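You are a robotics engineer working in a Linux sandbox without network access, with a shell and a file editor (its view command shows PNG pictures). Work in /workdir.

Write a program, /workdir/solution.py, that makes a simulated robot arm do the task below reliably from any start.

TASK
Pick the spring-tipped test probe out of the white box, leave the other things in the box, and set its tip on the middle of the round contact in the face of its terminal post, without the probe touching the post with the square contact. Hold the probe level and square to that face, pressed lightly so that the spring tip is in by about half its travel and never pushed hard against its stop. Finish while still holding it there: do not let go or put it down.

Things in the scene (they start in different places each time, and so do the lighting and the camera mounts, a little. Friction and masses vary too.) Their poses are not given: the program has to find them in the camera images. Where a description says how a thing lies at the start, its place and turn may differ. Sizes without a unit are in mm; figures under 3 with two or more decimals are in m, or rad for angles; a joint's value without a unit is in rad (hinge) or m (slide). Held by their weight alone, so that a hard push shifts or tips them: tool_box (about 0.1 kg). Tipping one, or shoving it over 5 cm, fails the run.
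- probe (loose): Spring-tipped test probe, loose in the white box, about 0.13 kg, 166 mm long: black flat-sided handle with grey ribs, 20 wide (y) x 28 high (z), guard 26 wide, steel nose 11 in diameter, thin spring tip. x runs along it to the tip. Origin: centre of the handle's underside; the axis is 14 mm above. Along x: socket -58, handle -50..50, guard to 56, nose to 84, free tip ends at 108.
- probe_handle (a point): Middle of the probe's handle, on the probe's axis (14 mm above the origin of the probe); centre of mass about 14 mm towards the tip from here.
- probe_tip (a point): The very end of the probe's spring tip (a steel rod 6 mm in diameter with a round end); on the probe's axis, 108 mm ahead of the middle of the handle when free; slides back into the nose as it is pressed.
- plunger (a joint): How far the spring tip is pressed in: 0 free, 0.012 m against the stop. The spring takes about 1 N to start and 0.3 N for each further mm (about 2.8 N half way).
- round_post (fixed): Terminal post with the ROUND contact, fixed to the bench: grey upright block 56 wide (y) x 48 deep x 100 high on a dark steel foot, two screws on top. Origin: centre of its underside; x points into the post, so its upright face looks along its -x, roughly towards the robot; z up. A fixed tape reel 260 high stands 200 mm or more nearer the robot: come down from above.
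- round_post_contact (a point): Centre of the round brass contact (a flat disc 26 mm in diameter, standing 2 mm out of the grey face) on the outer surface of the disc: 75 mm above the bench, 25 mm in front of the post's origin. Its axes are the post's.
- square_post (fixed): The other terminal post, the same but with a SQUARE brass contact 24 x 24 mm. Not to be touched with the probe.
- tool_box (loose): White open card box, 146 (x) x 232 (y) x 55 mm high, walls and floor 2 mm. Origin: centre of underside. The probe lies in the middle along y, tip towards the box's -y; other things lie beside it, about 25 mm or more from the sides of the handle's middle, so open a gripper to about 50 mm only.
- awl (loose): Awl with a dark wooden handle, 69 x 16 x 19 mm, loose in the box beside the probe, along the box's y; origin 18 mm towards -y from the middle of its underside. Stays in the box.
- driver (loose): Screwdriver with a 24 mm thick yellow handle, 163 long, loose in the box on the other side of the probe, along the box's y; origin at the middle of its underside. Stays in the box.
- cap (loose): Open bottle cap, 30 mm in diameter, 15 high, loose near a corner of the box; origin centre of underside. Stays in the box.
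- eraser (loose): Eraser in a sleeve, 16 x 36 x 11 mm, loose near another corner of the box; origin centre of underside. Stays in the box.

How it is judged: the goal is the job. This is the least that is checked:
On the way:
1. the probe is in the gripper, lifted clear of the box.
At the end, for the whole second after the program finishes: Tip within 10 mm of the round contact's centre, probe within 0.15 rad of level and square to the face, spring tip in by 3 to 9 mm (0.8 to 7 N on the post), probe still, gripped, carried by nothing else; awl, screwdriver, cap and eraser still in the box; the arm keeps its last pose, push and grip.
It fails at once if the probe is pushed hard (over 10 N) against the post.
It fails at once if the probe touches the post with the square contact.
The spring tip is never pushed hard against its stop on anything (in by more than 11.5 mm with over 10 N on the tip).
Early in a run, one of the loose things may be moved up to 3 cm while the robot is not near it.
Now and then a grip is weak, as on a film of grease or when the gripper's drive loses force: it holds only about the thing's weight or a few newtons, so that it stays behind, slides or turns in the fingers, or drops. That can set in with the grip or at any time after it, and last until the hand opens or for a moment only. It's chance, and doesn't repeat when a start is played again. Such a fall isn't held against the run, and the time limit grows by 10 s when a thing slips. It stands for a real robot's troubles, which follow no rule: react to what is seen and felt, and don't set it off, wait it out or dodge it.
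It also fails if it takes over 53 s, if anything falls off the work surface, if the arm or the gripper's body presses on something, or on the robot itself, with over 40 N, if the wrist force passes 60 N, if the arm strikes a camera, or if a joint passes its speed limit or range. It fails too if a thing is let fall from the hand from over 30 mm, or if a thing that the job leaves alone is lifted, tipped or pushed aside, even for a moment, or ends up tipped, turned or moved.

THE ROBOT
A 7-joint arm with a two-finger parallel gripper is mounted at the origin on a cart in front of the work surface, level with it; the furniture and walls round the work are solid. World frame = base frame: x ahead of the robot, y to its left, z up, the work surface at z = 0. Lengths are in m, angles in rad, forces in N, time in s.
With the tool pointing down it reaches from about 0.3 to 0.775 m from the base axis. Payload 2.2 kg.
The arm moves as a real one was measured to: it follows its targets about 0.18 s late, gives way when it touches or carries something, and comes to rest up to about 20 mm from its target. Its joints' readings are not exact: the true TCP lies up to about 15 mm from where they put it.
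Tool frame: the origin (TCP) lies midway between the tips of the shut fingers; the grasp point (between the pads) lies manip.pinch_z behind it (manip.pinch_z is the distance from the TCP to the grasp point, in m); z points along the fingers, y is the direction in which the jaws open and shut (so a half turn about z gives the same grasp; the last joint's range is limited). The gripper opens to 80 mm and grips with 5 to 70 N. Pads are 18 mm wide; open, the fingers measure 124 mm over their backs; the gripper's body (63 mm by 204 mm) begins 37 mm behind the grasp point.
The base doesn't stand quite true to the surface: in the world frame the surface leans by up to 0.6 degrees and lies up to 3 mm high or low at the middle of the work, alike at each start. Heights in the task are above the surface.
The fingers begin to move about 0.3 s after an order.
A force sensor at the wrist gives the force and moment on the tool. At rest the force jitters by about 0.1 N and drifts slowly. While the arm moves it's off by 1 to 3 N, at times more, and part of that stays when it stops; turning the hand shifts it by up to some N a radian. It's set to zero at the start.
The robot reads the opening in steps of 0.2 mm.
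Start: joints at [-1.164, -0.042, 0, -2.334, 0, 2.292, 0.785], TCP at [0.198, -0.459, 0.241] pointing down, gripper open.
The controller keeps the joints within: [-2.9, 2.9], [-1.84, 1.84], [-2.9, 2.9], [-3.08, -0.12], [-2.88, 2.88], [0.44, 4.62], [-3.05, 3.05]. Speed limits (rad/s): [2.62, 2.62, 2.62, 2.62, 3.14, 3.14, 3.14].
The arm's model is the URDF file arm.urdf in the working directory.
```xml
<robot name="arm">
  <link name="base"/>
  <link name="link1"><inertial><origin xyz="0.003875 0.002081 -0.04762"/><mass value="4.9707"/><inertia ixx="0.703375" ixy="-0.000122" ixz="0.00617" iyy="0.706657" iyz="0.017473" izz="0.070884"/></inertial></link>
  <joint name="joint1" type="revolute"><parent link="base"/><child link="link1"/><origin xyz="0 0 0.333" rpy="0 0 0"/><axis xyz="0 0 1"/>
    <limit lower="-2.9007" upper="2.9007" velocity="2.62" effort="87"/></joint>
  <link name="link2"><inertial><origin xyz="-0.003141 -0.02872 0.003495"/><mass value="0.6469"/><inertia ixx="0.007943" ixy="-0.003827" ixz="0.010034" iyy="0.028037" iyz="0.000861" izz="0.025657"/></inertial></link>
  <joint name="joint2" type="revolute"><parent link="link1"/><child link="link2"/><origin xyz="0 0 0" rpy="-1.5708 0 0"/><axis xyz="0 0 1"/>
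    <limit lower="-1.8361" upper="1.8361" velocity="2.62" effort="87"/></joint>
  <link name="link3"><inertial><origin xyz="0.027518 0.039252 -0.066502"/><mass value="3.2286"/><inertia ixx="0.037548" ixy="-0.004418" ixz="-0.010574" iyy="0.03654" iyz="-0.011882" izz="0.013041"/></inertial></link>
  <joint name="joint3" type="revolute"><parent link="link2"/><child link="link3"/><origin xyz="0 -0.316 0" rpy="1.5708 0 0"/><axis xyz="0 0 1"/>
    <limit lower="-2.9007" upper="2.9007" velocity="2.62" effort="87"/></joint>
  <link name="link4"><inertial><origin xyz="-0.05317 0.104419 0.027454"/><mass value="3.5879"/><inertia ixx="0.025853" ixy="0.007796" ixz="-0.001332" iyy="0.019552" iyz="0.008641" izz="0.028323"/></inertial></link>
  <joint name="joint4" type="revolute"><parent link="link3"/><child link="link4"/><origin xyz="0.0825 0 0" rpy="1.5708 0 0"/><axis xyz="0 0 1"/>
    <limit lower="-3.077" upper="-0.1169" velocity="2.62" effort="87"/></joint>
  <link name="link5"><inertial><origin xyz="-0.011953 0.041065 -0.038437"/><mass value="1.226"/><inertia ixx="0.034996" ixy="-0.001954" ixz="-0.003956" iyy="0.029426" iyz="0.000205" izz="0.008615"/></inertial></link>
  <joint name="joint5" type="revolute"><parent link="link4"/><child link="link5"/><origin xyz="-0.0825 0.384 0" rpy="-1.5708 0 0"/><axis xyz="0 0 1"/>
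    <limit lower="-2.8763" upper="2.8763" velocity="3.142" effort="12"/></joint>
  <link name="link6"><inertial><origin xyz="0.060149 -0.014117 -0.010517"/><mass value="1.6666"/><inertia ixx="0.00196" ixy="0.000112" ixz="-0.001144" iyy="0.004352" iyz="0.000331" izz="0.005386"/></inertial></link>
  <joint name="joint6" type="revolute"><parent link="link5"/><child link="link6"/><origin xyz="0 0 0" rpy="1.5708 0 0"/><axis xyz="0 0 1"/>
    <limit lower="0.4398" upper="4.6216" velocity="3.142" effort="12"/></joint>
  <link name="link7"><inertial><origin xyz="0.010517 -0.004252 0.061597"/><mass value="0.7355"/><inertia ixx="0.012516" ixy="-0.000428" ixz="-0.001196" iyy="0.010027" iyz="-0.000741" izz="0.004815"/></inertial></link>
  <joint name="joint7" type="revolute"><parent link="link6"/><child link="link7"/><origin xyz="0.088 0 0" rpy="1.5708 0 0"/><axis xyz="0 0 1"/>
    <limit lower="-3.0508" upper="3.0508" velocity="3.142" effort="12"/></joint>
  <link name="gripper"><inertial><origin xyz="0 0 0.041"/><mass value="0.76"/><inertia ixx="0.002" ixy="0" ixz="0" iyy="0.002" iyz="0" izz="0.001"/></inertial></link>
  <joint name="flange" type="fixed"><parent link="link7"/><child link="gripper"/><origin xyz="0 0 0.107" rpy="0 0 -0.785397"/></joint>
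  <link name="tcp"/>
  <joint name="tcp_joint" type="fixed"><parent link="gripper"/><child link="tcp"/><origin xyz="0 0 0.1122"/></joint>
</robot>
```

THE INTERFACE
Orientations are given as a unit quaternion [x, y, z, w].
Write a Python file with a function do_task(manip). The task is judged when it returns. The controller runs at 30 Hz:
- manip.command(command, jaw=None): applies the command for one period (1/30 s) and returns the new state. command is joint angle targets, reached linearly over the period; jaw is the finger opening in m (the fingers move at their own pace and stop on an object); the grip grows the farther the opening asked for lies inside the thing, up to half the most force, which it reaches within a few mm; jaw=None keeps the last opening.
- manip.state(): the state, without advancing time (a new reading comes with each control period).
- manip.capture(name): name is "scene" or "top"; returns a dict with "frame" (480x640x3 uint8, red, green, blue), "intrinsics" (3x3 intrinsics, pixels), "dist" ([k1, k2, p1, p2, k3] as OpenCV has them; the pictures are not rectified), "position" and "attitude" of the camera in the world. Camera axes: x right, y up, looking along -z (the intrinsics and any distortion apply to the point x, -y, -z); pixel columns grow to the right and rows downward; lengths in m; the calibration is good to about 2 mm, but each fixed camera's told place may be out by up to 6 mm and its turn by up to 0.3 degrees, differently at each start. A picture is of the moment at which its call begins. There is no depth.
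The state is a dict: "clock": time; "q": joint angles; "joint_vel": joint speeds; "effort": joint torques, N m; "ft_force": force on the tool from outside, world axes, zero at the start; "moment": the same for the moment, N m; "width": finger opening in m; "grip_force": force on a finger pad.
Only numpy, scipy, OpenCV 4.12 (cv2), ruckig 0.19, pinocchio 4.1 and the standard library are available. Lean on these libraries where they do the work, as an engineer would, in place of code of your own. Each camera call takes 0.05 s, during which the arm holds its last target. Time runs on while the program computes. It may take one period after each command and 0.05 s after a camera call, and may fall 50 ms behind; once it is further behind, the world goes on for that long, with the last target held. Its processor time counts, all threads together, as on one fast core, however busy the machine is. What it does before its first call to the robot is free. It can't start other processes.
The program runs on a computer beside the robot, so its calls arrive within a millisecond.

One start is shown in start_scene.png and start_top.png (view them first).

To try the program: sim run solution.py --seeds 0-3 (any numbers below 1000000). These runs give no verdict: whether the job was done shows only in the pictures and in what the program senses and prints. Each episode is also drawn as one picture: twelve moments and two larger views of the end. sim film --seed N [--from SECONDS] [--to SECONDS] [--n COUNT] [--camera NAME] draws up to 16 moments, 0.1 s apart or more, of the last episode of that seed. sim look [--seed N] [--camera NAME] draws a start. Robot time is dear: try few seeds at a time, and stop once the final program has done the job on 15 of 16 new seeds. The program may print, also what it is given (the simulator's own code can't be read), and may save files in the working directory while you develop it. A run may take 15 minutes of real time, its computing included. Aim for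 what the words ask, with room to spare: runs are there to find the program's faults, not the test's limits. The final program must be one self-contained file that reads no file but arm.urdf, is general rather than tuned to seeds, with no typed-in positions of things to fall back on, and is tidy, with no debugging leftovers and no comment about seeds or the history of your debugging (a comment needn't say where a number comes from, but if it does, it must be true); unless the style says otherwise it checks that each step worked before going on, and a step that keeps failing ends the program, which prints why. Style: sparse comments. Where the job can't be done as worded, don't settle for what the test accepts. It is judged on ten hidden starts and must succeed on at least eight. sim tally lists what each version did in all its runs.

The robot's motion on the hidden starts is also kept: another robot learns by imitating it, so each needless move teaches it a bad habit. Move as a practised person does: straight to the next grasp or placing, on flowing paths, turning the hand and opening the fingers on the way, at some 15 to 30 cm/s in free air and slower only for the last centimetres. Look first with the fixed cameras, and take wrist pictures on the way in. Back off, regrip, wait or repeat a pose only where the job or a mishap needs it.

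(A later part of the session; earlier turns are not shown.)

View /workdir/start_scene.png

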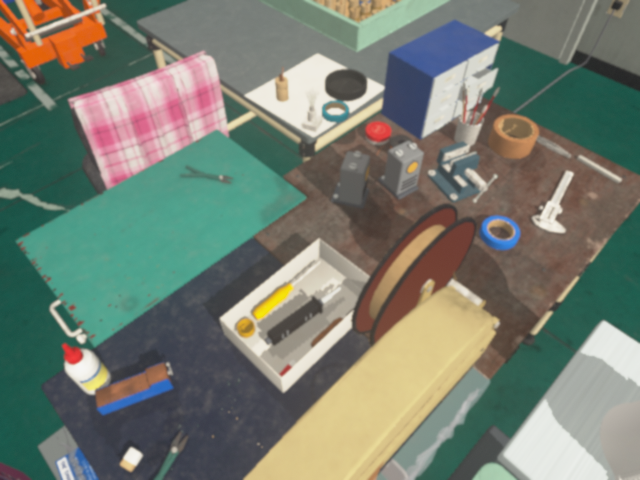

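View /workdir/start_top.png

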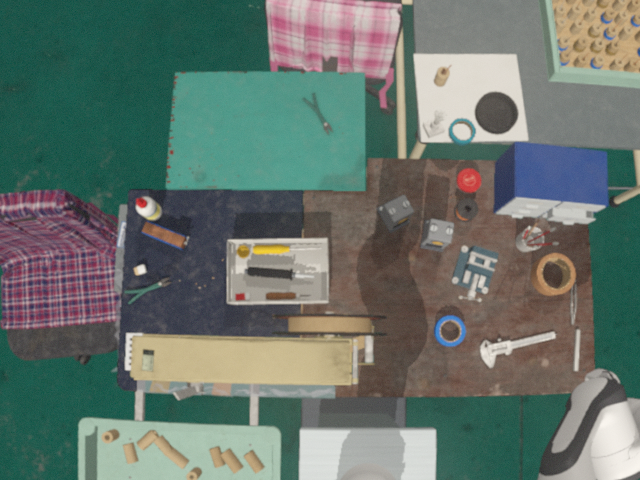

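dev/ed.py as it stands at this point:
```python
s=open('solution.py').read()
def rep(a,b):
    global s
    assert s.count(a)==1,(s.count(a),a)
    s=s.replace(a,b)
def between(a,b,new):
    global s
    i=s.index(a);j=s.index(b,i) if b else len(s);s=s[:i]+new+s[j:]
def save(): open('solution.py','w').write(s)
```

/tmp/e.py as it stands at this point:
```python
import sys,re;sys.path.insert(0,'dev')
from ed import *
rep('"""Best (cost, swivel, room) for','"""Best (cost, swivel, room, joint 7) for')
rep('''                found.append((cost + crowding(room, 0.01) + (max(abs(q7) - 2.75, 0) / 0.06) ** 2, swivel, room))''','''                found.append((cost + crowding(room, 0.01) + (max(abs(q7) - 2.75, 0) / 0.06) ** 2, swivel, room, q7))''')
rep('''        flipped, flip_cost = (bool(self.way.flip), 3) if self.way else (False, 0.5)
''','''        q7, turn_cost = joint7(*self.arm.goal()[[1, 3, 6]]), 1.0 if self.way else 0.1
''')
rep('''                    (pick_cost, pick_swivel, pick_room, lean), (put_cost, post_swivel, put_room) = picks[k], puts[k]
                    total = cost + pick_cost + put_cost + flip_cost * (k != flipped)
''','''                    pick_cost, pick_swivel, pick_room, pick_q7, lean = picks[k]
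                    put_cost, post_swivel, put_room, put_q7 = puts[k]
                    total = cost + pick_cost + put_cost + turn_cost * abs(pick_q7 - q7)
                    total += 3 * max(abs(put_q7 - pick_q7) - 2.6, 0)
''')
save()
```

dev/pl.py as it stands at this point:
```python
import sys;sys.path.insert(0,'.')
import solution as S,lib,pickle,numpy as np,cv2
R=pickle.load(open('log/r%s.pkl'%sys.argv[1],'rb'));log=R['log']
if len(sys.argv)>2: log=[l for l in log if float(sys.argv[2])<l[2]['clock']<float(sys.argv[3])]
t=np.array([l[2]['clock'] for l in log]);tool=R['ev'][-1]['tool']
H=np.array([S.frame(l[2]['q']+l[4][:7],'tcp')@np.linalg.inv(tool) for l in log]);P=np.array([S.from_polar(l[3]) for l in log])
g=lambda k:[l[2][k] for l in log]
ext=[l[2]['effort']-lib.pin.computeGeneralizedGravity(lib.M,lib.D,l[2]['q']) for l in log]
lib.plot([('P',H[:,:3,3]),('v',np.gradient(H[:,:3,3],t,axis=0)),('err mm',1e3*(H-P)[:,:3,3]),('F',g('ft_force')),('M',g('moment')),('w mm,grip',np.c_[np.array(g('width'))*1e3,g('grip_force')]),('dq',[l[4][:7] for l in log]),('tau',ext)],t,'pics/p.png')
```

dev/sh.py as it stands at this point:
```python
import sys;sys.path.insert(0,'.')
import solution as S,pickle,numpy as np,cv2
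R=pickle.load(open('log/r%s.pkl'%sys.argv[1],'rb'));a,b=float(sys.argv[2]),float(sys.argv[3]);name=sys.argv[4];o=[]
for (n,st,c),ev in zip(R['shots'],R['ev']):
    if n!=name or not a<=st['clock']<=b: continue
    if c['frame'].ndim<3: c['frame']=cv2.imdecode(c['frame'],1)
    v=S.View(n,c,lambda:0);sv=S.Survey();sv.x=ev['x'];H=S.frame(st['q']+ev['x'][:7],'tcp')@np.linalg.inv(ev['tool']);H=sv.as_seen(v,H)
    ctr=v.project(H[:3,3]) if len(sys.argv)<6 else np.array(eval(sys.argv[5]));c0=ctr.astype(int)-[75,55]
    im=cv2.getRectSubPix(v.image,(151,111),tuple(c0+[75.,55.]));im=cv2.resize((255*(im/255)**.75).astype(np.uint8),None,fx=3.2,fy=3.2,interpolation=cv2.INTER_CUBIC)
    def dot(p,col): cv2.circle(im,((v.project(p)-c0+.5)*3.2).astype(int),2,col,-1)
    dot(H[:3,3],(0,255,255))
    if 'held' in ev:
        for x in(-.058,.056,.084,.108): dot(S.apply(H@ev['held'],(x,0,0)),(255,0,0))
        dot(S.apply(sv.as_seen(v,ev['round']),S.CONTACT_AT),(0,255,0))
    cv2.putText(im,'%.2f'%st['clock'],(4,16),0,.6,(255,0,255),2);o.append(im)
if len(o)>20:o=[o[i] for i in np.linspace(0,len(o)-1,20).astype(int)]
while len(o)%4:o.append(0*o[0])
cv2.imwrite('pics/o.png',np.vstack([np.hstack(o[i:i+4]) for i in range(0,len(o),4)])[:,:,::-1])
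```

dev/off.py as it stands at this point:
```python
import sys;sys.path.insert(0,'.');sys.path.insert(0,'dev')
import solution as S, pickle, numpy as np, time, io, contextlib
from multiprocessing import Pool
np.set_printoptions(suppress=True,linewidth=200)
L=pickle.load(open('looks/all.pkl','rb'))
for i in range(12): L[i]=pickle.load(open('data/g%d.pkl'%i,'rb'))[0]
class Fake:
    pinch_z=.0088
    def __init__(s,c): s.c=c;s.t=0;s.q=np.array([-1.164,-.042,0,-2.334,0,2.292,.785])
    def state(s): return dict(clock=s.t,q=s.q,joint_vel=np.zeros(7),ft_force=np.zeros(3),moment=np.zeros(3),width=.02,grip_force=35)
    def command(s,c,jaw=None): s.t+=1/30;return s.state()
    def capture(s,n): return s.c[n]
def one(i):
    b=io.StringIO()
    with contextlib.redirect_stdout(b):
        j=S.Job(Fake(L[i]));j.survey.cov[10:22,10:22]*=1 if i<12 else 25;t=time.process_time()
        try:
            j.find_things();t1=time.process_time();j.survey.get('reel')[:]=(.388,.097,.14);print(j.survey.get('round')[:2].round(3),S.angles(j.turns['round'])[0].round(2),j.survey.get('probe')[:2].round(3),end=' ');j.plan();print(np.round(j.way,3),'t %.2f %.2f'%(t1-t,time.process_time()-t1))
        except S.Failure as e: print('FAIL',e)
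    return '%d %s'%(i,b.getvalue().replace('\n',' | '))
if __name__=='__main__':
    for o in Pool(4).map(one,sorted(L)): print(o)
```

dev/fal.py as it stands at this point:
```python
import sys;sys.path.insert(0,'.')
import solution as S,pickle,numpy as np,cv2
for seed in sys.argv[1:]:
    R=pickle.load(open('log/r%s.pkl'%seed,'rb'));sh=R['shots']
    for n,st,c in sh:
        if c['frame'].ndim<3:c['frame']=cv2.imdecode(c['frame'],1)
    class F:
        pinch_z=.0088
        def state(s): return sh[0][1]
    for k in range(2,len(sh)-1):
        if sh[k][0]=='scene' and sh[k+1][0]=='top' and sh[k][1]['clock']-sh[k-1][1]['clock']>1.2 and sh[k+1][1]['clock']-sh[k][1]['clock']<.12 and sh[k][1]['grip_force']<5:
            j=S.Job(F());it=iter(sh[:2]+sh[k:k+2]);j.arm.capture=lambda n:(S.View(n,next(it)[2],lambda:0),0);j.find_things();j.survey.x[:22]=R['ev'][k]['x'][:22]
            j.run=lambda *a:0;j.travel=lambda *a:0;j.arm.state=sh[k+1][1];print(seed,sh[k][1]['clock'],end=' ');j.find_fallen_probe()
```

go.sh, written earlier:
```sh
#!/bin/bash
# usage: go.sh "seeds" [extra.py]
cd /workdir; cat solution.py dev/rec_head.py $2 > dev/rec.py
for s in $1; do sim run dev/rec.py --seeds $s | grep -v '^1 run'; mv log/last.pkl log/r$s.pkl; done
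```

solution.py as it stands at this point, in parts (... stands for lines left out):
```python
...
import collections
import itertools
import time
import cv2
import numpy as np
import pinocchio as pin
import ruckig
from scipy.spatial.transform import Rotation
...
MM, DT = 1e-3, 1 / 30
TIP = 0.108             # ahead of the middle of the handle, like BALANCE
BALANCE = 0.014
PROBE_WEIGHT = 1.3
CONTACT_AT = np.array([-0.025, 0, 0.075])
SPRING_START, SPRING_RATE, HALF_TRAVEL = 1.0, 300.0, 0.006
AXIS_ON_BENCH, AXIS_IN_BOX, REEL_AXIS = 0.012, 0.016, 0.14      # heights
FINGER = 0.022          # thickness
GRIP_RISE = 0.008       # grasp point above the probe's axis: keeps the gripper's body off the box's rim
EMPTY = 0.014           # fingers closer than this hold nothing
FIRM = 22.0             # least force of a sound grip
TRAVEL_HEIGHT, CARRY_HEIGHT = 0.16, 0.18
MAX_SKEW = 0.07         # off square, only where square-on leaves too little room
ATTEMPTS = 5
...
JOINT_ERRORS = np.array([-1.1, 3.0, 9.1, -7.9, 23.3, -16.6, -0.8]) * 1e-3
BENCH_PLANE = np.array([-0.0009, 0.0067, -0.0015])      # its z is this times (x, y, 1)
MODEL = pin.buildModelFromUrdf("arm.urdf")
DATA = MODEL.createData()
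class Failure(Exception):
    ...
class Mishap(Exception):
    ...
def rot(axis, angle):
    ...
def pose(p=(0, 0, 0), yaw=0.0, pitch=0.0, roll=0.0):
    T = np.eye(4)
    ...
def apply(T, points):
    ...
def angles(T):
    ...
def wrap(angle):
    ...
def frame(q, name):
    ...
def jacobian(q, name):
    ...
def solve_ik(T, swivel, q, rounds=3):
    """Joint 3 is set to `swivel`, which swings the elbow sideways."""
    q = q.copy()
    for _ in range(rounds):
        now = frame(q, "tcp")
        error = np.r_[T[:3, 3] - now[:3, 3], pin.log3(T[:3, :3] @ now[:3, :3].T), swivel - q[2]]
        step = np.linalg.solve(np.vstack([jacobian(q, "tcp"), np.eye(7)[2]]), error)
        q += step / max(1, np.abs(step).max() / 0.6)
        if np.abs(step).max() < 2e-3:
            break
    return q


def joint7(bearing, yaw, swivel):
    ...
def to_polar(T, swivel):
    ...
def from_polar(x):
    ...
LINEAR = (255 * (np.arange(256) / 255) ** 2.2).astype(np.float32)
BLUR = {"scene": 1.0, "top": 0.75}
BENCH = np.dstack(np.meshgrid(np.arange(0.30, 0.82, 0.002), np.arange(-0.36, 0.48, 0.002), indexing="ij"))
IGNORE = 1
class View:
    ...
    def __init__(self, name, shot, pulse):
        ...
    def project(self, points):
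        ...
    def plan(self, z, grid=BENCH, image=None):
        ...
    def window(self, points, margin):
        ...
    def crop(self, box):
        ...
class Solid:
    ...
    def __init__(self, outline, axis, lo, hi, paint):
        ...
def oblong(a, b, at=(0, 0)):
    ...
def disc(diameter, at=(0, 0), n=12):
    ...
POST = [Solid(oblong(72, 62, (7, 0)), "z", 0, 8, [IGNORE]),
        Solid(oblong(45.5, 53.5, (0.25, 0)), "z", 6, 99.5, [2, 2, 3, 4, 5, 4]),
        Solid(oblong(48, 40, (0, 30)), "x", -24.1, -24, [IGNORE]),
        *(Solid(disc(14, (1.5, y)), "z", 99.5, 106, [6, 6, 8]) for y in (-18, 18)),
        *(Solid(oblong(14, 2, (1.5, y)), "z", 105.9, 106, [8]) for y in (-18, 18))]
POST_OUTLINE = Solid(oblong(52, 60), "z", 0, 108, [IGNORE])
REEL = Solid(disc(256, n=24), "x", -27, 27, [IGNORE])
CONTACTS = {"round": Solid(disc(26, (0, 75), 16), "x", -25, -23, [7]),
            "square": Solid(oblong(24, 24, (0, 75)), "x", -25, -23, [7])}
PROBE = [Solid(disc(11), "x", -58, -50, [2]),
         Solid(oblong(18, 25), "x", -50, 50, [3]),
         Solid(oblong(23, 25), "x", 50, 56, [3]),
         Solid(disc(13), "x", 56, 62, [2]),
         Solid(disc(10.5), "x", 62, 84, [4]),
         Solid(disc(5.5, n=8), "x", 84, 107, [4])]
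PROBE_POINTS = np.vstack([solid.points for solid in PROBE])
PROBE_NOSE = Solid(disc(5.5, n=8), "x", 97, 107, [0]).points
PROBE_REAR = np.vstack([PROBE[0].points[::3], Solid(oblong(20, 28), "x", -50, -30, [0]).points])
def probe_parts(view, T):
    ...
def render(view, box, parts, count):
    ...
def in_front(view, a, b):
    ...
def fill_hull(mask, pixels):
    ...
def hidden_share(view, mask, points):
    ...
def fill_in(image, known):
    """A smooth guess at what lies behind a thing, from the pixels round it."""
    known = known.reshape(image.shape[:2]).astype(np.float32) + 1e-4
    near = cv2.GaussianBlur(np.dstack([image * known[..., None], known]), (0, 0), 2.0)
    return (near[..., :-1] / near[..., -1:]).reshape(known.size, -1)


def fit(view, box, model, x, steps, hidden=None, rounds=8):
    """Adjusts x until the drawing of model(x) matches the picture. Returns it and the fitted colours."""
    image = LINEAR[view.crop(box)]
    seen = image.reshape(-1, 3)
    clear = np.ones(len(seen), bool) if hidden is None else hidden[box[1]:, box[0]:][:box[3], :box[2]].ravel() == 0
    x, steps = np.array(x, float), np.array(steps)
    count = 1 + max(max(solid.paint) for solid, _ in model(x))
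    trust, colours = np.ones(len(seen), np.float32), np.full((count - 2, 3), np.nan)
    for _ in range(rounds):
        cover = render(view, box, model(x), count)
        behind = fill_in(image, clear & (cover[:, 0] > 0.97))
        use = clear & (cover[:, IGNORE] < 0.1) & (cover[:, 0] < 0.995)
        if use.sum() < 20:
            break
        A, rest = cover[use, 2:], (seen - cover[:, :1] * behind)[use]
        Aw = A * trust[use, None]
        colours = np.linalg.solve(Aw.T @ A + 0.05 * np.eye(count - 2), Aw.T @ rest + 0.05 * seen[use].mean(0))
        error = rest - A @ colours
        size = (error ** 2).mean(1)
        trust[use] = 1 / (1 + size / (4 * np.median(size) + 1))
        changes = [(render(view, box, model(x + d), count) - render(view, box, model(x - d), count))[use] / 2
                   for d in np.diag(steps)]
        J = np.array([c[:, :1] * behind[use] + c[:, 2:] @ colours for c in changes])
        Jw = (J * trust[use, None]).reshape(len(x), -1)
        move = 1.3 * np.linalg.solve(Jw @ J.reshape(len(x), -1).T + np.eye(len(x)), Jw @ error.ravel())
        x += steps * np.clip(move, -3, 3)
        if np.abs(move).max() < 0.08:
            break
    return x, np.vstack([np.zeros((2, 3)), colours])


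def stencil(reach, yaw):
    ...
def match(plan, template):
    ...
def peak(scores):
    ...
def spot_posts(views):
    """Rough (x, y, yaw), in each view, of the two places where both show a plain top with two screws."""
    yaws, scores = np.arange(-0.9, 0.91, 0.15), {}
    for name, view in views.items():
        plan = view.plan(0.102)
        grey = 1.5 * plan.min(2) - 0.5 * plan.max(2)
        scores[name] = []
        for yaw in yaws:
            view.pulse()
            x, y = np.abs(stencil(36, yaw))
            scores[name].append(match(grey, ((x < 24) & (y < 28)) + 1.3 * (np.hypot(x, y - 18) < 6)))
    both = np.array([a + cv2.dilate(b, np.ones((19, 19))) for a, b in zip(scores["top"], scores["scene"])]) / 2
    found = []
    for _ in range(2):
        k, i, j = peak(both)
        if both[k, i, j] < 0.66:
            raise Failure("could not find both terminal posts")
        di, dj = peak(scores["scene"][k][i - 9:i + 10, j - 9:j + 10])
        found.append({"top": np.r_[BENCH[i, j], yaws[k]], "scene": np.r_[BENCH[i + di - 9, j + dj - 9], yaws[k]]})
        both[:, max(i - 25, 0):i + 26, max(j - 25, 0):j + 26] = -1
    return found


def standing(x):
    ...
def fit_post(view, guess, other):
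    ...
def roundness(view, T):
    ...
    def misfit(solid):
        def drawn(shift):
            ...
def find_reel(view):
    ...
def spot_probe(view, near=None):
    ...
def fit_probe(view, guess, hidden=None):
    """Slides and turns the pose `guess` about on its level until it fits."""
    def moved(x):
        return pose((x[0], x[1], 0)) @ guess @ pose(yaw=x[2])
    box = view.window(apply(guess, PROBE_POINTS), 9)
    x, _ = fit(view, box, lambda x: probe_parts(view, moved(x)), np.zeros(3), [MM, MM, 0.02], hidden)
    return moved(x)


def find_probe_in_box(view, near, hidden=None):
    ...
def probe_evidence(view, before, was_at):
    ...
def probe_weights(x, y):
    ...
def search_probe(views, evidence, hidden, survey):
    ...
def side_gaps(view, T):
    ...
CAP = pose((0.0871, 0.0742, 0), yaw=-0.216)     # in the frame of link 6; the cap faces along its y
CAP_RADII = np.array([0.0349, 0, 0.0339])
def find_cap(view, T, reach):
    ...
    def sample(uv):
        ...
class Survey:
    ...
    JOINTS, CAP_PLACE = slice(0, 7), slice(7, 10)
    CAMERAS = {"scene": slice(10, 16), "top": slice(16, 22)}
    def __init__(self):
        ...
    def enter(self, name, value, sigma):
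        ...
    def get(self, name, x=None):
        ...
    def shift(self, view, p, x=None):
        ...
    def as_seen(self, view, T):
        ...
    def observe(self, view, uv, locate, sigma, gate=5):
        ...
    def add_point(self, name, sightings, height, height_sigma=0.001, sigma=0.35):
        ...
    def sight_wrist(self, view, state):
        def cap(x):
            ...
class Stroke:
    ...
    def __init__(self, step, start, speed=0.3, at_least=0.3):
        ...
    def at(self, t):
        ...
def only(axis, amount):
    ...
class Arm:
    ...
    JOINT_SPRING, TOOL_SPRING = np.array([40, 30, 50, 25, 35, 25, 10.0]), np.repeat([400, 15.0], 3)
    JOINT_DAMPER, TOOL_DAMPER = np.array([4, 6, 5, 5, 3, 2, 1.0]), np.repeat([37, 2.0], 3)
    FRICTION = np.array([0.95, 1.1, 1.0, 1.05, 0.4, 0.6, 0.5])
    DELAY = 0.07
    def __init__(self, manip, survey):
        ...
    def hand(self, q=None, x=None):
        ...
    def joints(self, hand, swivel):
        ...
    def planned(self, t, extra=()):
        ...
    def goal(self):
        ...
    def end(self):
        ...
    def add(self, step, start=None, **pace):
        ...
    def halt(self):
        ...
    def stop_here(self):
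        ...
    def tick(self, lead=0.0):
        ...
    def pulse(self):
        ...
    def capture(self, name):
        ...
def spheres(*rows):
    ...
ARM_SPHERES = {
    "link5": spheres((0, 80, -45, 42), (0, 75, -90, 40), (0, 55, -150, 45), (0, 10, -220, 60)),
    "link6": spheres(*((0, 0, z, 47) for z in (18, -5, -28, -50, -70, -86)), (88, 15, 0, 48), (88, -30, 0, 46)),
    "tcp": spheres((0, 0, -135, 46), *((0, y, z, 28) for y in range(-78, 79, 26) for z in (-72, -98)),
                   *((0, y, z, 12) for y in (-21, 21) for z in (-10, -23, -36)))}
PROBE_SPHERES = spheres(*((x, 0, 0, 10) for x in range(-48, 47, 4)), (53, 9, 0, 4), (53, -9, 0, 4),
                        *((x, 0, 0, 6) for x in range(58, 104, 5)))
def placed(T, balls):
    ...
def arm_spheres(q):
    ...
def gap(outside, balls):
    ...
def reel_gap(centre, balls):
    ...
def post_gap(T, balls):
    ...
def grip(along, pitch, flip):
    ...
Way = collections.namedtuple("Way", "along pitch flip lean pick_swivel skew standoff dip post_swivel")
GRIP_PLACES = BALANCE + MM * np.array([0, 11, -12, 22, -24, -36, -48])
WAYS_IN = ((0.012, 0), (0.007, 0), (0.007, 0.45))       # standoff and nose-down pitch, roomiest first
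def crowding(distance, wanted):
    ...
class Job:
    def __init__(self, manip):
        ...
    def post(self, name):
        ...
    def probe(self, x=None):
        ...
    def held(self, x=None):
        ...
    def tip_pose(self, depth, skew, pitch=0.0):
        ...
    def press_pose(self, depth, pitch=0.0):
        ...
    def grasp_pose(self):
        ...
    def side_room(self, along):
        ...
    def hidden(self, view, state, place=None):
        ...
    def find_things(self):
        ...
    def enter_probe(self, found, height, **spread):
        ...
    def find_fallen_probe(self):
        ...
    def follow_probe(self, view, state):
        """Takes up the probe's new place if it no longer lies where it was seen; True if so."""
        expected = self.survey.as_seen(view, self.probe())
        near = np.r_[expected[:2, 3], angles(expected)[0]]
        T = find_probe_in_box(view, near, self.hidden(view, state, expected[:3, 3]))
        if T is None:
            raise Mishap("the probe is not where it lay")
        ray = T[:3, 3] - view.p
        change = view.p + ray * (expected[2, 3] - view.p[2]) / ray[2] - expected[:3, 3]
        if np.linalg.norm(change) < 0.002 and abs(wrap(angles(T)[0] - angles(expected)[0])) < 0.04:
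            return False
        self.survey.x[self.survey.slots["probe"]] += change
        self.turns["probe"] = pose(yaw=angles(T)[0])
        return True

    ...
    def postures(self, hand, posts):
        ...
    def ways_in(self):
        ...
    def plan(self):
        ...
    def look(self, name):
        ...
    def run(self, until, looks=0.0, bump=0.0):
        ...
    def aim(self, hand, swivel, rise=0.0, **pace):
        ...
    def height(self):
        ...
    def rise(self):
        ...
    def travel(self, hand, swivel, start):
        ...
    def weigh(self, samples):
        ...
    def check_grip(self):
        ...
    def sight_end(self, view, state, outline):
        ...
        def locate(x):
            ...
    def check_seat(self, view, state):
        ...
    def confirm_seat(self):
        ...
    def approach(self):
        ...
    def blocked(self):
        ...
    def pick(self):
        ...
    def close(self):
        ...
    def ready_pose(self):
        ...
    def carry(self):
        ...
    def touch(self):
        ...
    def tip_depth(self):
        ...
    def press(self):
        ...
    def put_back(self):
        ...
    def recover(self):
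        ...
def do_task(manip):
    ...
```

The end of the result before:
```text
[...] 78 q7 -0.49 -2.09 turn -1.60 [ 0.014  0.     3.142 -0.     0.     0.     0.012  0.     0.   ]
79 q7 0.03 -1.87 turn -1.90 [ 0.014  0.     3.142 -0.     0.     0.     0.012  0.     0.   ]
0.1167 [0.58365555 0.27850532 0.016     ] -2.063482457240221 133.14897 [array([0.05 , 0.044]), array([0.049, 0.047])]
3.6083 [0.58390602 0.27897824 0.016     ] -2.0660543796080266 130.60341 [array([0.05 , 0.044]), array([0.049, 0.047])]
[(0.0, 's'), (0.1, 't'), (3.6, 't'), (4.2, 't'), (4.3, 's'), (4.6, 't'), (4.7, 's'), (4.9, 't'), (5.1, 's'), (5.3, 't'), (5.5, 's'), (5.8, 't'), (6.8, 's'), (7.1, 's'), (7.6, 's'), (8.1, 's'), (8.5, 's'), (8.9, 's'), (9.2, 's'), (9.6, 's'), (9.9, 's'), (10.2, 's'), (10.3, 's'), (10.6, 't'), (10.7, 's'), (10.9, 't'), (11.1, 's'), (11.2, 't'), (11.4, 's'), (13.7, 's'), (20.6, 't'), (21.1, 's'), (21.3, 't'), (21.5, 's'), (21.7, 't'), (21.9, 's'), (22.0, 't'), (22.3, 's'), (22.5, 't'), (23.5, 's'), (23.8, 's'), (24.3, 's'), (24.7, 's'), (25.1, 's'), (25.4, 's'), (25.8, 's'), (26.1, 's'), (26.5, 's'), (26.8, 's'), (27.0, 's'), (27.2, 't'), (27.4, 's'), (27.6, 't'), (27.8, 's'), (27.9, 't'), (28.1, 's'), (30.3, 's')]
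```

```bash
cd /workdir && cat > /tmp/e.py <<'E'
import sys,re;sys.path.insert(0,'dev')
from ed import *
rep("if np.linalg.norm(change) < 0.002 and abs(wrap(angles(T)[0] - angles(expected)[0])) < 0.04:","if np.linalg.norm(change) < 0.003 and abs(wrap(angles(T)[0] - angles(expected)[0])) < 0.05:")
save()
E
python3 /tmp/e.py; awk 'length>120{print FILENAME": "FNR": "length}' solution.py; python3 - <<'E'
import re,collections
s=open('/workdir/solution.py').read()
c=collections.Counter(re.findall(r'[A-Za-z_]\w*',s))
print([n for n in re.findall(r'(?:def|class) (\w+)',s)+re.findall(r'\b([A-Z_]{3,})\b',s) if c[n]<2])
E
cat dev/x_check.py dev/x_say.py > dev/x_tmp.py; dev/go.sh "52 53" dev/x_tmp.py; sim run solution.py --seeds 104-107
```

```text
['do_task', 'LOCAL_WORLD_ALIGNED', 'CMP_EQ', 'INTER_AREA', 'TM_CCOEFF_NORMED', 'INPAINT_TELEA', 'BORDER_REPLICATE']
seed 52: ran (19.87 s, 0.53 s of it while the program computed)
  peaks (forces smoothed over 0.04 s; joint_speed as a share of its limit): {'wrist_N': 2.9, 'joint_speed': 0.69}
  printed:
    plan [ 0.014  0.     3.142 -0.     0.     0.     0.012  0.     0.   ]
    plan [ 0.014  0.     3.142 -0.     0.     0.     0.012  0.     0.   ]
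    face 0.6 seat [-0.0006 -0.     -0.0006  0.0012]
    Holding the tip on the round contact with 2.9 N.
    AIM ERROR mm: y 1.1 z -0.7 side -1.0
seed 52 drawn, picture: /workdir/pics/film_60_52.png
seed 53: ran (18.21 s, 0.42 s of it while the program computed)
  peaks (forces smoothed over 0.04 s; joint_speed as a share of its limit): {'wrist_N': 5.78, 'joint_speed': 0.57}
  printed:
    plan [ 0.014  0.     0.    -0.     0.     0.     0.012  0.     0.   ]
    face -1.1 seat [ 0.0001  0.0003 -0.0032 -0.0004]
    Holding the tip on the round contact with 2.8 N.
    AIM ERROR mm: y 9.2 z -2.5 side -1.0
seed 53 drawn, picture: /workdir/pics/film_61_53.png
seed 104: ran (12.77 s, 0.46 s of it while the program computed)
  peaks (forces smoothed over 0.04 s; joint_speed as a share of its limit): {'wrist_N': 2.91, 'joint_speed': 0.7}
  printed:
    Holding the tip on the round contact with 2.9 N.
seed 105: ran (23.72 s, 0.57 s of it while the program computed)
  peaks (forces smoothed over 0.04 s; joint_speed as a share of its limit): {'wrist_N': 4.71, 'joint_speed': 0.62}
  printed:
    Mishap: the grip went weak.
    Holding the tip on the round contact with 2.6 N.
seed 106: ran (12.87 s, 0.79 s of it while the program computed)
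  peaks (forces smoothed over 0.04 s; joint_speed as a share of its limit): {'wrist_N': 2.81, 'joint_speed': 0.61}
  printed:
    Holding the tip on the round contact with 2.7 N.
seed 107: ran (12.28 s, 0.43 s of it while the program computed)
  peaks (forces smoothed over 0.04 s; joint_speed as a share of its limit): {'wrist_N': 2.85, 'joint_speed': 0.68}
  printed:
    Holding the tip on the round contact with 2.8 N.
seed 104 drawn, picture: /workdir/pics/film_65_104.png
seed 105 drawn, picture: /workdir/pics/film_65_105.png
seed 106 drawn, picture: /workdir/pics/film_65_106.png
seed 107 drawn, picture: /workdir/pics/film_65_107.png
4 run
```

```bash
cd /workdir && python3 dev/pl.py 53 9 17;python3 dev/sh.py 53 8 11.5 scene; cp pics/o.png pics/o53.png; python3 dev/sh.py 52 3 4.2 scene "[290,265]"; python3 -c "
import cv2,numpy as np
a=cv2.imread('pics/o53.png');b=cv2.imread('pics/o.png');cv2.imwrite('pics/o.png',np.vstack([a,b]))"
```

View /workdir/pics/p.png

View /workdir/pics/o.png

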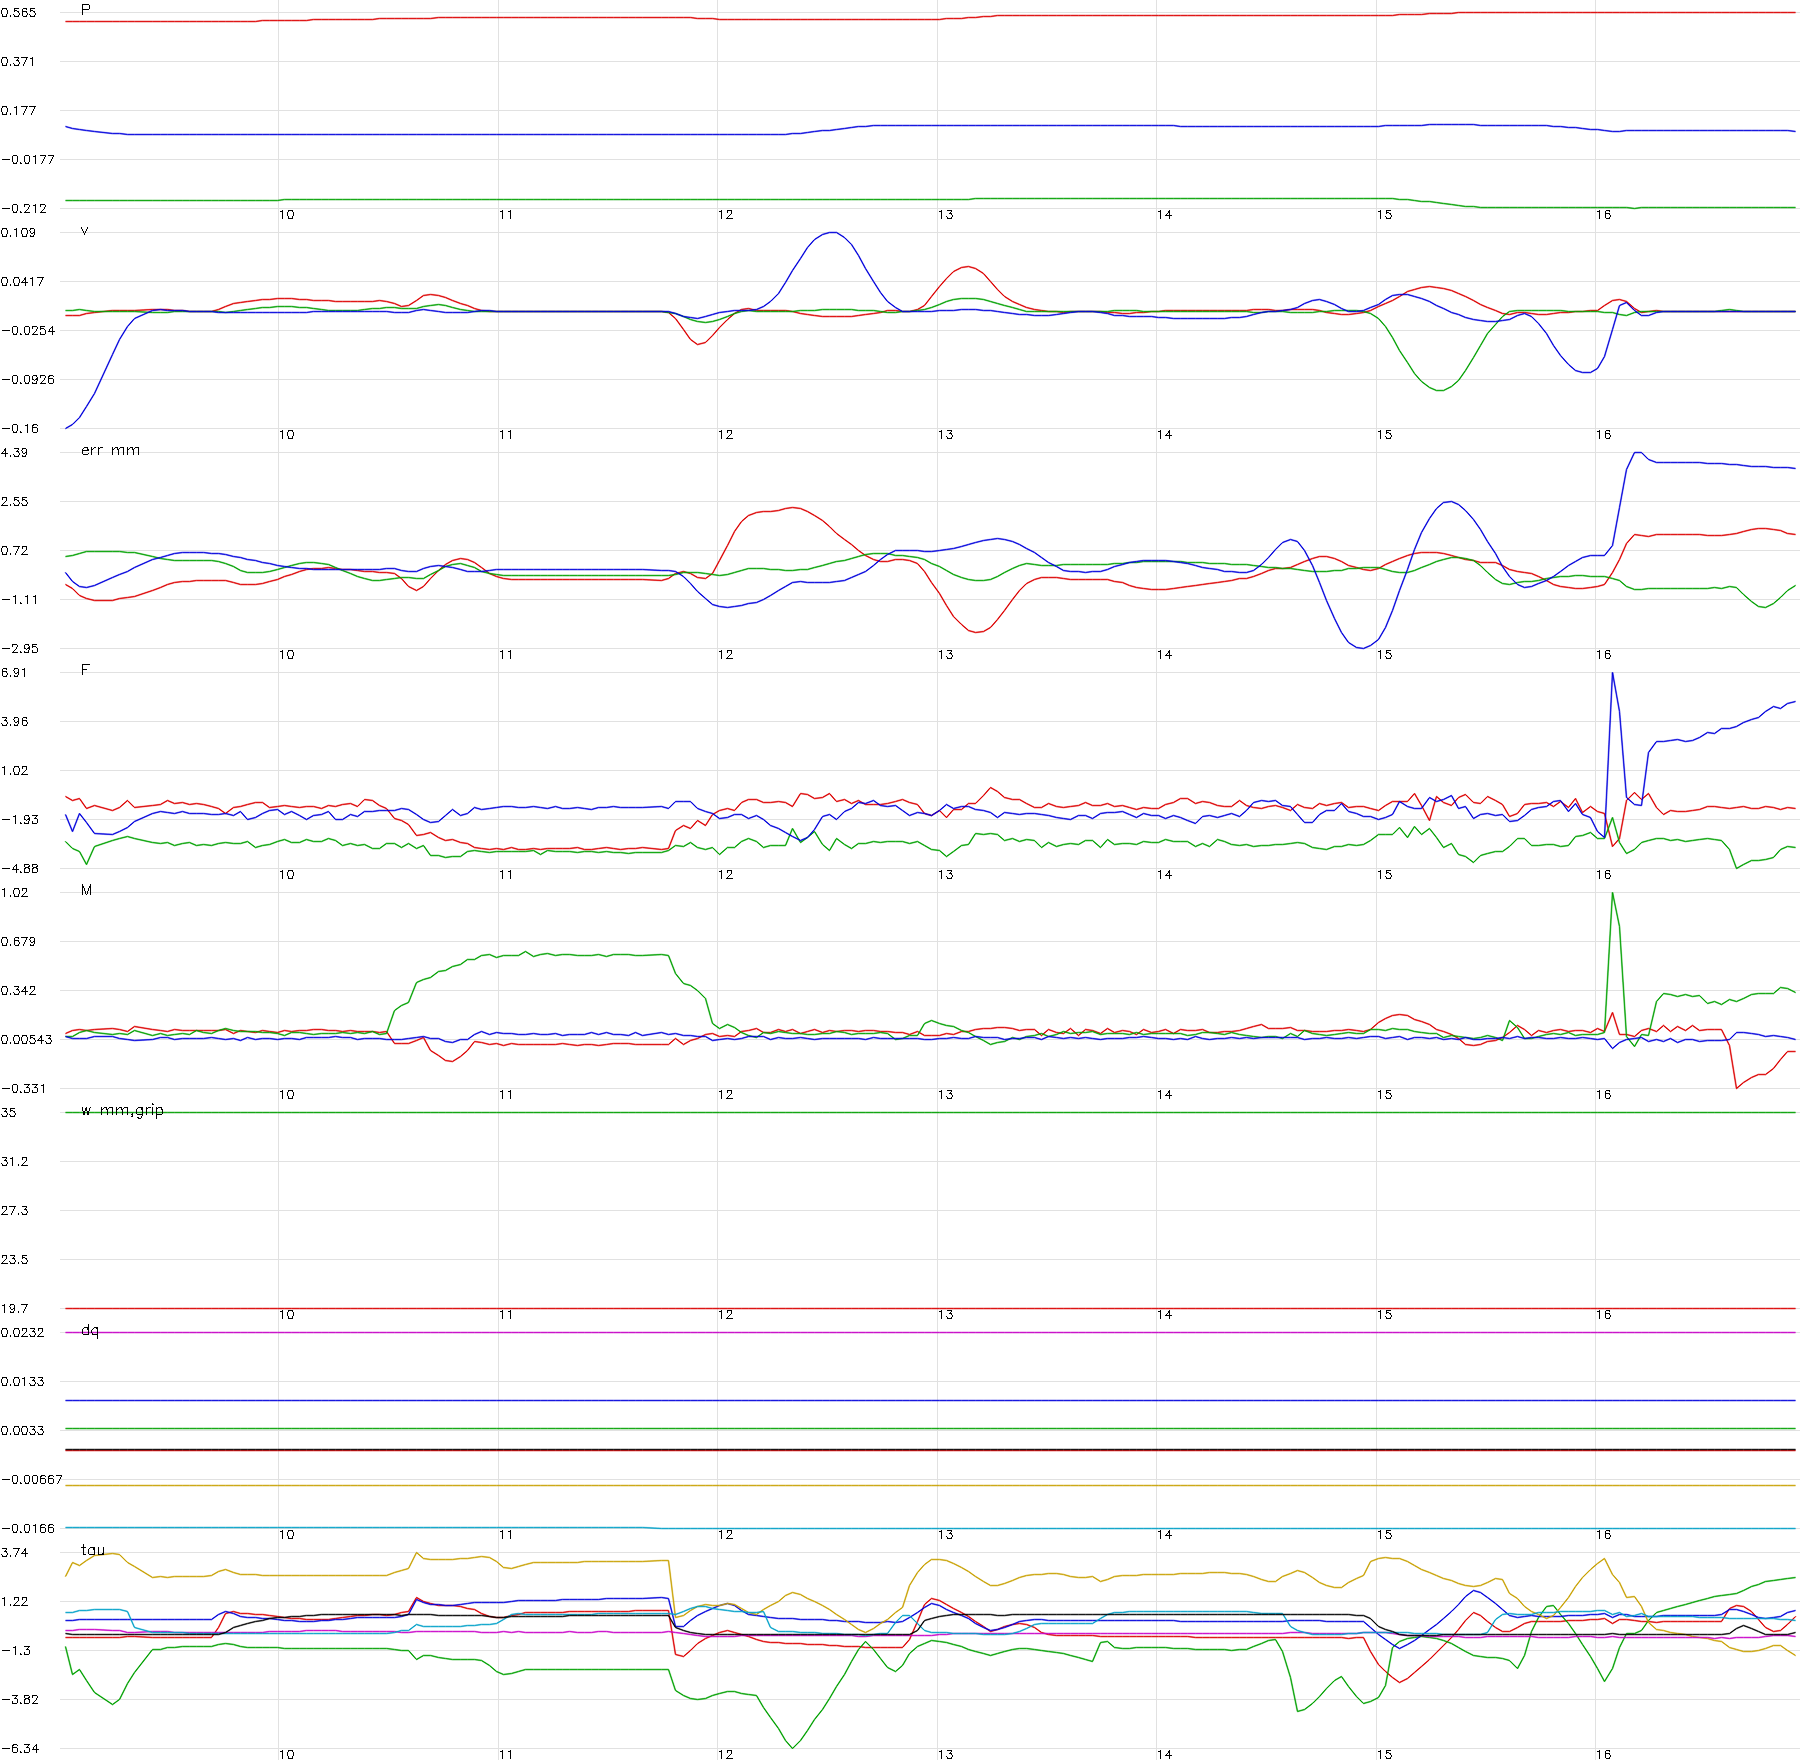

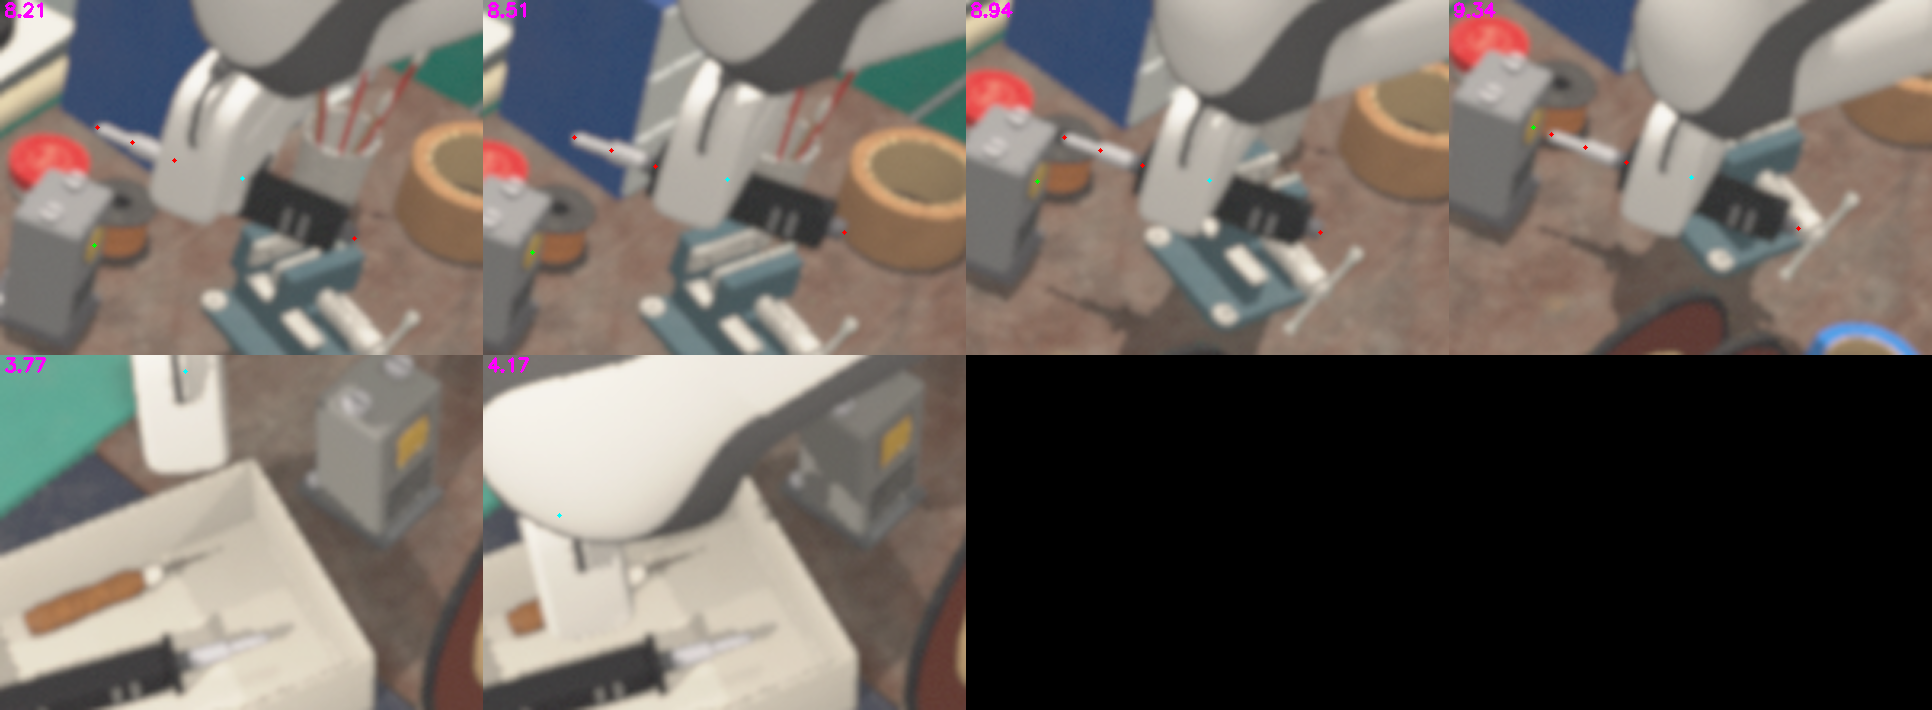

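```bash
cd /workdir && cat > dev/fol.py <<'E'
import sys;sys.path.insert(0,'.')
import solution as S,pickle,numpy as np,cv2
np.set_printoptions(suppress=True,precision=4)
R=pickle.load(open('log/r52.pkl','rb'));sh=R['shots']
class F:
    pinch_z=.0088
    def state(s): return sh[0][1]
j=S.Job(F());it=iter(sh);j.arm.capture=lambda n:(S.View(n,next(it)[2],lambda:0),0);j.find_things()
for v,T in j.first_probe.items(): print(v.name,T[:3,3],S.angles(T)[0],j.survey.as_seen(v,j.probe())[:3,3])
o=[]
for k in (0,4):
    n,st,c=sh[k];v=S.View(n,c,lambda:0);e=j.survey.as_seen(v,j.probe());near=np.r_[e[:2,3],S.angles(e)[0]];h=j.hidden(v,st,e[:3,3])
    print(n,st['clock'],S.spot_probe(v,near));T=S.find_probe_in_box(v,near,h);print(T[:3,3],S.angles(T)[0]);T2=S.fit_probe(v,T,h);print(T2[:3,3],S.angles(T2)[0])
    b=v.window(S.apply(e,S.PROBE_POINTS),25);im=v.image.copy();im[h>0]//=2;im=cv2.resize(im[b[1]:b[1]+b[3],b[0]:b[0]+b[2]],None,fx=5,fy=5,interpolation=cv2.INTER_CUBIC)
    for p in v.project(S.apply(T,[(x,0,0) for x in(-.058,.056,.084,.108)])): cv2.circle(im,((p-b[:2]+.5)*5).astype(int),2,(255,0,0),-1)
    o.append(im)
cv2.imwrite('pics/o.png',np.hstack(o)[...,::-1])
E
python3 dev/fol.py
```

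View /workdir/pics/o.png

```text
scene [0.5817 0.287  0.016 ] -2.0652065873985483 [0.5814 0.287  0.0163]
top [0.5839 0.2789 0.016 ] -2.058935619109587 [0.5845 0.2793 0.0146]
scene 0.0333 (array([ 0.5814,  0.283 , -2.0621]), np.float32(156.79353))
[0.5817 0.287  0.016 ] -2.065197074908597
[0.5818 0.287  0.016 ] -2.0647719537899887
scene 3.7667 (array([ 0.5814,  0.283 , -2.0621]), np.float32(148.59572))
[0.5816 0.2871 0.016 ] -2.0644832420806223
[0.5816 0.2871 0.016 ] -2.0645443963234356
```

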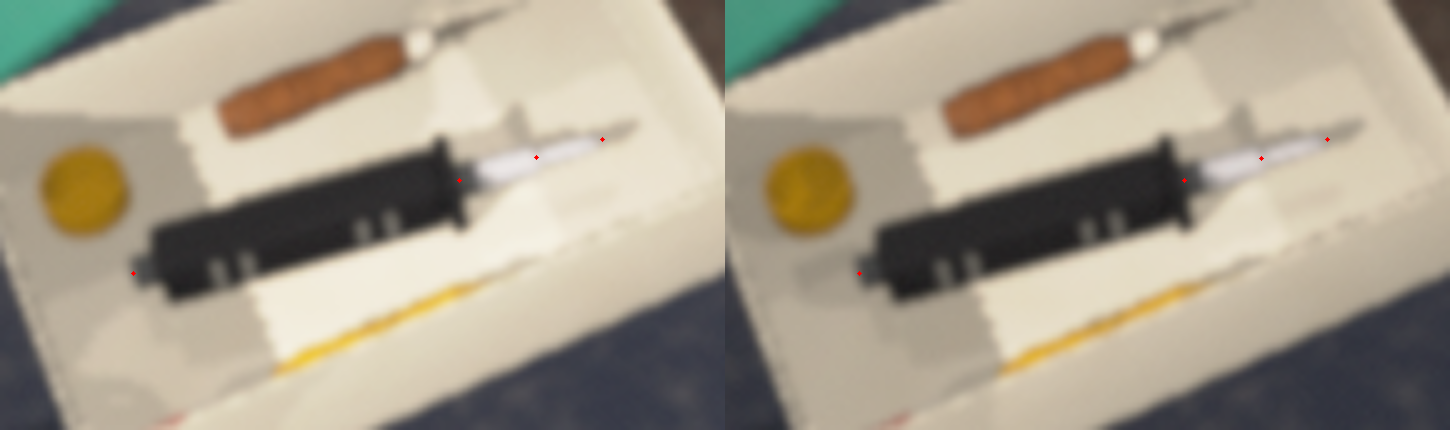

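```bash
cd /workdir && cat >> dev/fol.py <<'E'
for k in range(2,9):
    j.survey.x=R['ev'][k]['x'].copy();j.survey.slots=R['slots'];n,st,c=sh[k];v=S.View('scene',sh[0][2],lambda:0)
    print(k,n,round(st['clock'],2),j.probe()[:3,3],j.survey.as_seen(v,j.probe())[:3,3],j.survey.x[10:22],j.survey.get('round'))
print(R['turns']['probe'],j.turns['probe'])
E
python3 dev/fol.py | tail -24
```

```text
scene 3.7667 (array([ 0.5814,  0.283 , -2.0621]), np.float32(148.59572))
[0.5816 0.2871 0.016 ] -2.0644832420806223
[0.5816 0.2871 0.016 ] -2.0645443963234356
2 top 3.03 [0.5825 0.2849 0.0159] [0.5814 0.287  0.0163] [-0.0011  0.002   0.0005  0.0008 -0.0003 -0.0011  0.0011 -0.002  -0.001
 -0.0028 -0.0008  0.001 ] [ 0.677  -0.0934  0.0877]
3 top 3.58 [0.5829 0.2849 0.0159] [0.5815 0.287  0.0162] [-0.0013  0.002   0.0005  0.0007 -0.0001 -0.0012  0.0008 -0.002  -0.0011
 -0.0028 -0.0006  0.0009] [ 0.6775 -0.0934  0.0877]
4 scene 3.77 [0.5829 0.2851 0.0159] [0.5815 0.287  0.0162] [-0.0013  0.0019  0.0005  0.0007 -0.0002 -0.0012  0.0009 -0.002  -0.0011
 -0.0028 -0.0007  0.0009] [ 0.6774 -0.0933  0.0877]
5 top 3.98 [0.582  0.2824 0.0158] [0.5801 0.2836 0.0156] [-0.0018  0.0013 -0.0002  0.0007 -0.0003 -0.0014  0.0008 -0.0021 -0.0012
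 -0.0031 -0.0001  0.0008] [ 0.6783 -0.093   0.0877]
6 scene 4.17 [0.5818 0.2823 0.0158] [0.5801 0.2836 0.0156] [-0.0017  0.0013 -0.0002  0.0007 -0.0004 -0.0013  0.001  -0.002  -0.0012
 -0.003  -0.0001  0.0008] [ 0.6781 -0.093   0.0877]
7 top 4.35 [0.5824 0.2824 0.0158] [0.5804 0.2834 0.015 ] [-0.0021  0.0012 -0.001   0.0004 -0.0006 -0.0013  0.0011 -0.002  -0.0012
 -0.003   0.0003  0.0008] [ 0.6786 -0.0931  0.0878]
8 scene 4.53 [0.5821 0.2824 0.0158] [0.5804 0.2834 0.015 ] [-0.002   0.0012 -0.0011  0.0004 -0.0008 -0.0012  0.0013 -0.002  -0.0012
 -0.003   0.0003  0.0007] [ 0.6784 -0.0931  0.0878]
[[-0.4758  0.8796  0.      0.    ]
 [-0.8796 -0.4758 -0.      0.    ]
 [-0.      0.      1.      0.    ]
 [ 0.      0.      0.      1.    ]] [[-0.4718  0.8817  0.      0.    ]
 [-0.8817 -0.4718 -0.      0.    ]
 [-0.      0.      1.      0.    ]
 [ 0.      0.      0.      1.    ]]
```

```bash
cd /workdir && cat > dev/conv.py <<'E'
import sys;sys.path.insert(0,'dev')
from off import *
def two(i):
    o=[];t=time.process_time()
    for n in('top','scene'):
        v=S.View(n,L[i][n],lambda:0);r,_=S.spot_probe(S.View('top',L[i]['top'],lambda:0));T=S.fit_probe(v,S.fit_probe(v,S.find_probe_in_box(v,r)))
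        t=time.process_time()
        o+=[1e3*np.linalg.norm((S.fit_probe(v,T@S.pose((d,e,0),.04))-T)[:3,3]) for d,e in((-.005,.001),(-.0035,-.002),(.0035,.002),(.005,-.001))]
    return o+[(time.process_time()-t)/4*1e3]
R=np.array(Pool(4).map(two,sorted(L)));print(R.mean(0).round(2),R.max(0).round(1),(R[:,:8]>1).mean(0).round(2))
E
python3 dev/conv.py
```

```text
[ 0.42  0.42  0.54  0.32  0.59  0.57  0.23  0.3  72.61] [ 1.6  2.2  3.   1.7  5.8  4.6  1.   1.1 93.7] [0.08 0.08 0.19 0.03 0.14 0.15 0.01 0.01]
```

```bash
cd /workdir && cp solution.py /tmp/s0.py && cat > /tmp/e.py <<'E'
import sys,re;sys.path.insert(0,'dev')
from ed import *
rep('''def fit(view, box, model, x, steps, hidden=None, rounds=8):
    """Adjusts x until the drawing of model(x) matches the picture. Returns it and the fitted colours."""''','''def fit(view, box, model, x, steps, hidden=None, rough=False):
    """Adjusts x until the drawing of model(x) matches the picture. Returns it and the fitted colours.

    Ill-fitting pixels count for little, except at first when the guess is `rough`.
    """''')
rep('''    for _ in range(rounds):
        cover = render(view, box, model(x), count)''','''    for tolerance in [400, 60, 15] * rough + [4] * 8:
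        cover = render(view, box, model(x), count)''')
rep("size / (4 * np.median(size) + 1)","size / (tolerance * np.median(size) + 1)")
rep("if np.abs(move).max() < 0.08:","if tolerance == 4 and np.abs(move).max() < 0.08:")
rep("np.zeros(3), [MM, MM, 0.02], hidden)","np.zeros(3), [MM, MM, 0.02], hidden, rough=True)")
save()
E
python3 /tmp/e.py; python3 dev/conv.py; python3 dev/fal.py 45 41;  python3 dev/off.py > /tmp/after.txt; grep FAIL /tmp/after.txt | cut -c1-70; python3 - <<'E'
import re,numpy as np
def g(f): 
    d={}
    for l in open(f):
        m=re.findall(r'\[([^\]]*)\]',l)
        if len(m)>1:d[l.split()[0]]=np.array(m[1].split(),float)
    return d
a,b=g('/tmp/before.txt'),g('/tmp/after.txt');D=np.array([b[k]-a[k] for k in a]);print(D.mean(0),abs(D).max(0))
E
```

```text
[ 0.17  0.14  0.18  0.11  0.28  0.2   0.18  0.22 50.25] [ 1.3  1.2  1.3  0.6  2.1  2.1  1.5  2.2 98.8] [0.03 0.01 0.04 0.   0.06 0.03 0.03 0.04]
45 9.4667 41 11.7917 0 [0.588 0.051] -0.21 [0.566 0.298] FAIL the square post or the reel s
6 [ 0.579 -0.017] -0.22 [0.546 0.233] FAIL the square post or the reel
26 [0.562 0.032] 0.06 [0.495 0.303] FAIL the square post or the reel s
29 [ 0.556 -0.014] -0.16 [0.532 0.185] FAIL the square post or the ree
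39 [ 0.691 -0.107] -0.21 [0.585 0.184] FAIL the square post or the ree
40 FAIL could not find both terminal posts | 
51 [0.575 0.02 ] -0.01 [0.575 0.204] FAIL the square post or the reel 
55 [ 0.578 -0.032] -0.13 [0.602 0.305] FAIL the square post or the ree
67 [ 0.717 -0.059] -0.25 [0.609 0.153] FAIL the square post or the ree
68 [ 0.533 -0.033] -0.24 [0.511 0.184] FAIL the square post or the ree
77 [ 0.682 -0.014] -0.31 [0.583 0.2  ] FAIL the square post or the ree
[4.22535211e-05 2.25352113e-04] [0.002 0.002]
```

```bash
cd /workdir && cat > dev/marg.py <<'E'
import sys,glob,inspect;sys.path.insert(0,'dev')
from off import *
src=inspect.getsource(S.spot_posts).replace('range(2)','range(3)').replace('if both[k, i, j] < 0.66:','SC.append(round(float(both[k,i,j]),2))\n        if 0:').replace('        di, dj','        if len(SC)==3: break\n        di, dj')
S.SC=[];exec(src,S.__dict__)
import cv2
for f in glob.glob('log/r[0-9]*.pkl'):
    sh=pickle.load(open(f,'rb'))['shots'];L[1000+int(f[5:-4])]={n:c for n,_,c in sh[:2]}
def two(i):
    S.SC.clear();vs={n:S.View(n,c,lambda:0) for n,c in L[i].items()};sp=S.spot_posts(vs)
    posts=[{n:S.fit_post(v,a[n],b[n]) for n,v in vs.items()} for a,b in (sp,sp[::-1])]
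    votes=[sum(S.roundness(vs[n],T) for n,T in p.items()) for p in posts]
    dy=max(abs(S.angles(p['top'])[0]-S.angles(p['scene'])[0]) for p in posts)
    return [i,*S.SC,*sorted(votes),dy]
R=np.array(Pool(4).map(two,sorted(L)))
print(R[np.argsort(R[:,2])[:8]].round(2));print('false max',R[:,3].max());print(R[np.argsort(R[:,5]-R[:,4])[:8]].round(2));print('yaw diff',R[:,6].max(),R[:,6].mean())
E
python3 dev/marg.py
```

```text
[[  40.      0.65    0.62    0.6     0.     26.55    0.18]
 [  42.      0.86    0.8     0.58 -545.16  445.86    0.03]
 [   8.      0.89    0.81    0.6  -233.44  215.01    0.01]
 [  28.      0.91    0.81    0.6  -259.59  127.43    0.02]
 [  45.      0.84    0.81    0.59  -78.2   285.23    0.04]
 [1008.      0.89    0.81    0.6  -225.61  219.18    0.01]
 [1045.      0.84    0.82    0.63 -233.56  411.66    0.02]
 [  36.      0.92    0.82    0.58   48.95  247.82    0.02]]
false max 0.65
[[  40.      0.65    0.62    0.6     0.     26.55    0.18]
 [  23.      0.85    0.84    0.54   -5.28  165.4     0.03]
 [  27.      0.9     0.9     0.59 -106.71   77.55    0.02]
 [  44.      0.88    0.85    0.57  -48.21  145.08    0.01]
 [  36.      0.92    0.82    0.58   48.95  247.82    0.02]
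 [   9.      0.91    0.86    0.65  -86.1   128.52    0.01]
 [1044.      0.88    0.85    0.63  -23.12  204.03    0.  ]
 [1009.      0.9     0.86    0.65 -108.07  123.2     0.01]]
yaw diff 0.18309667490892334 0.01751858725652375
```

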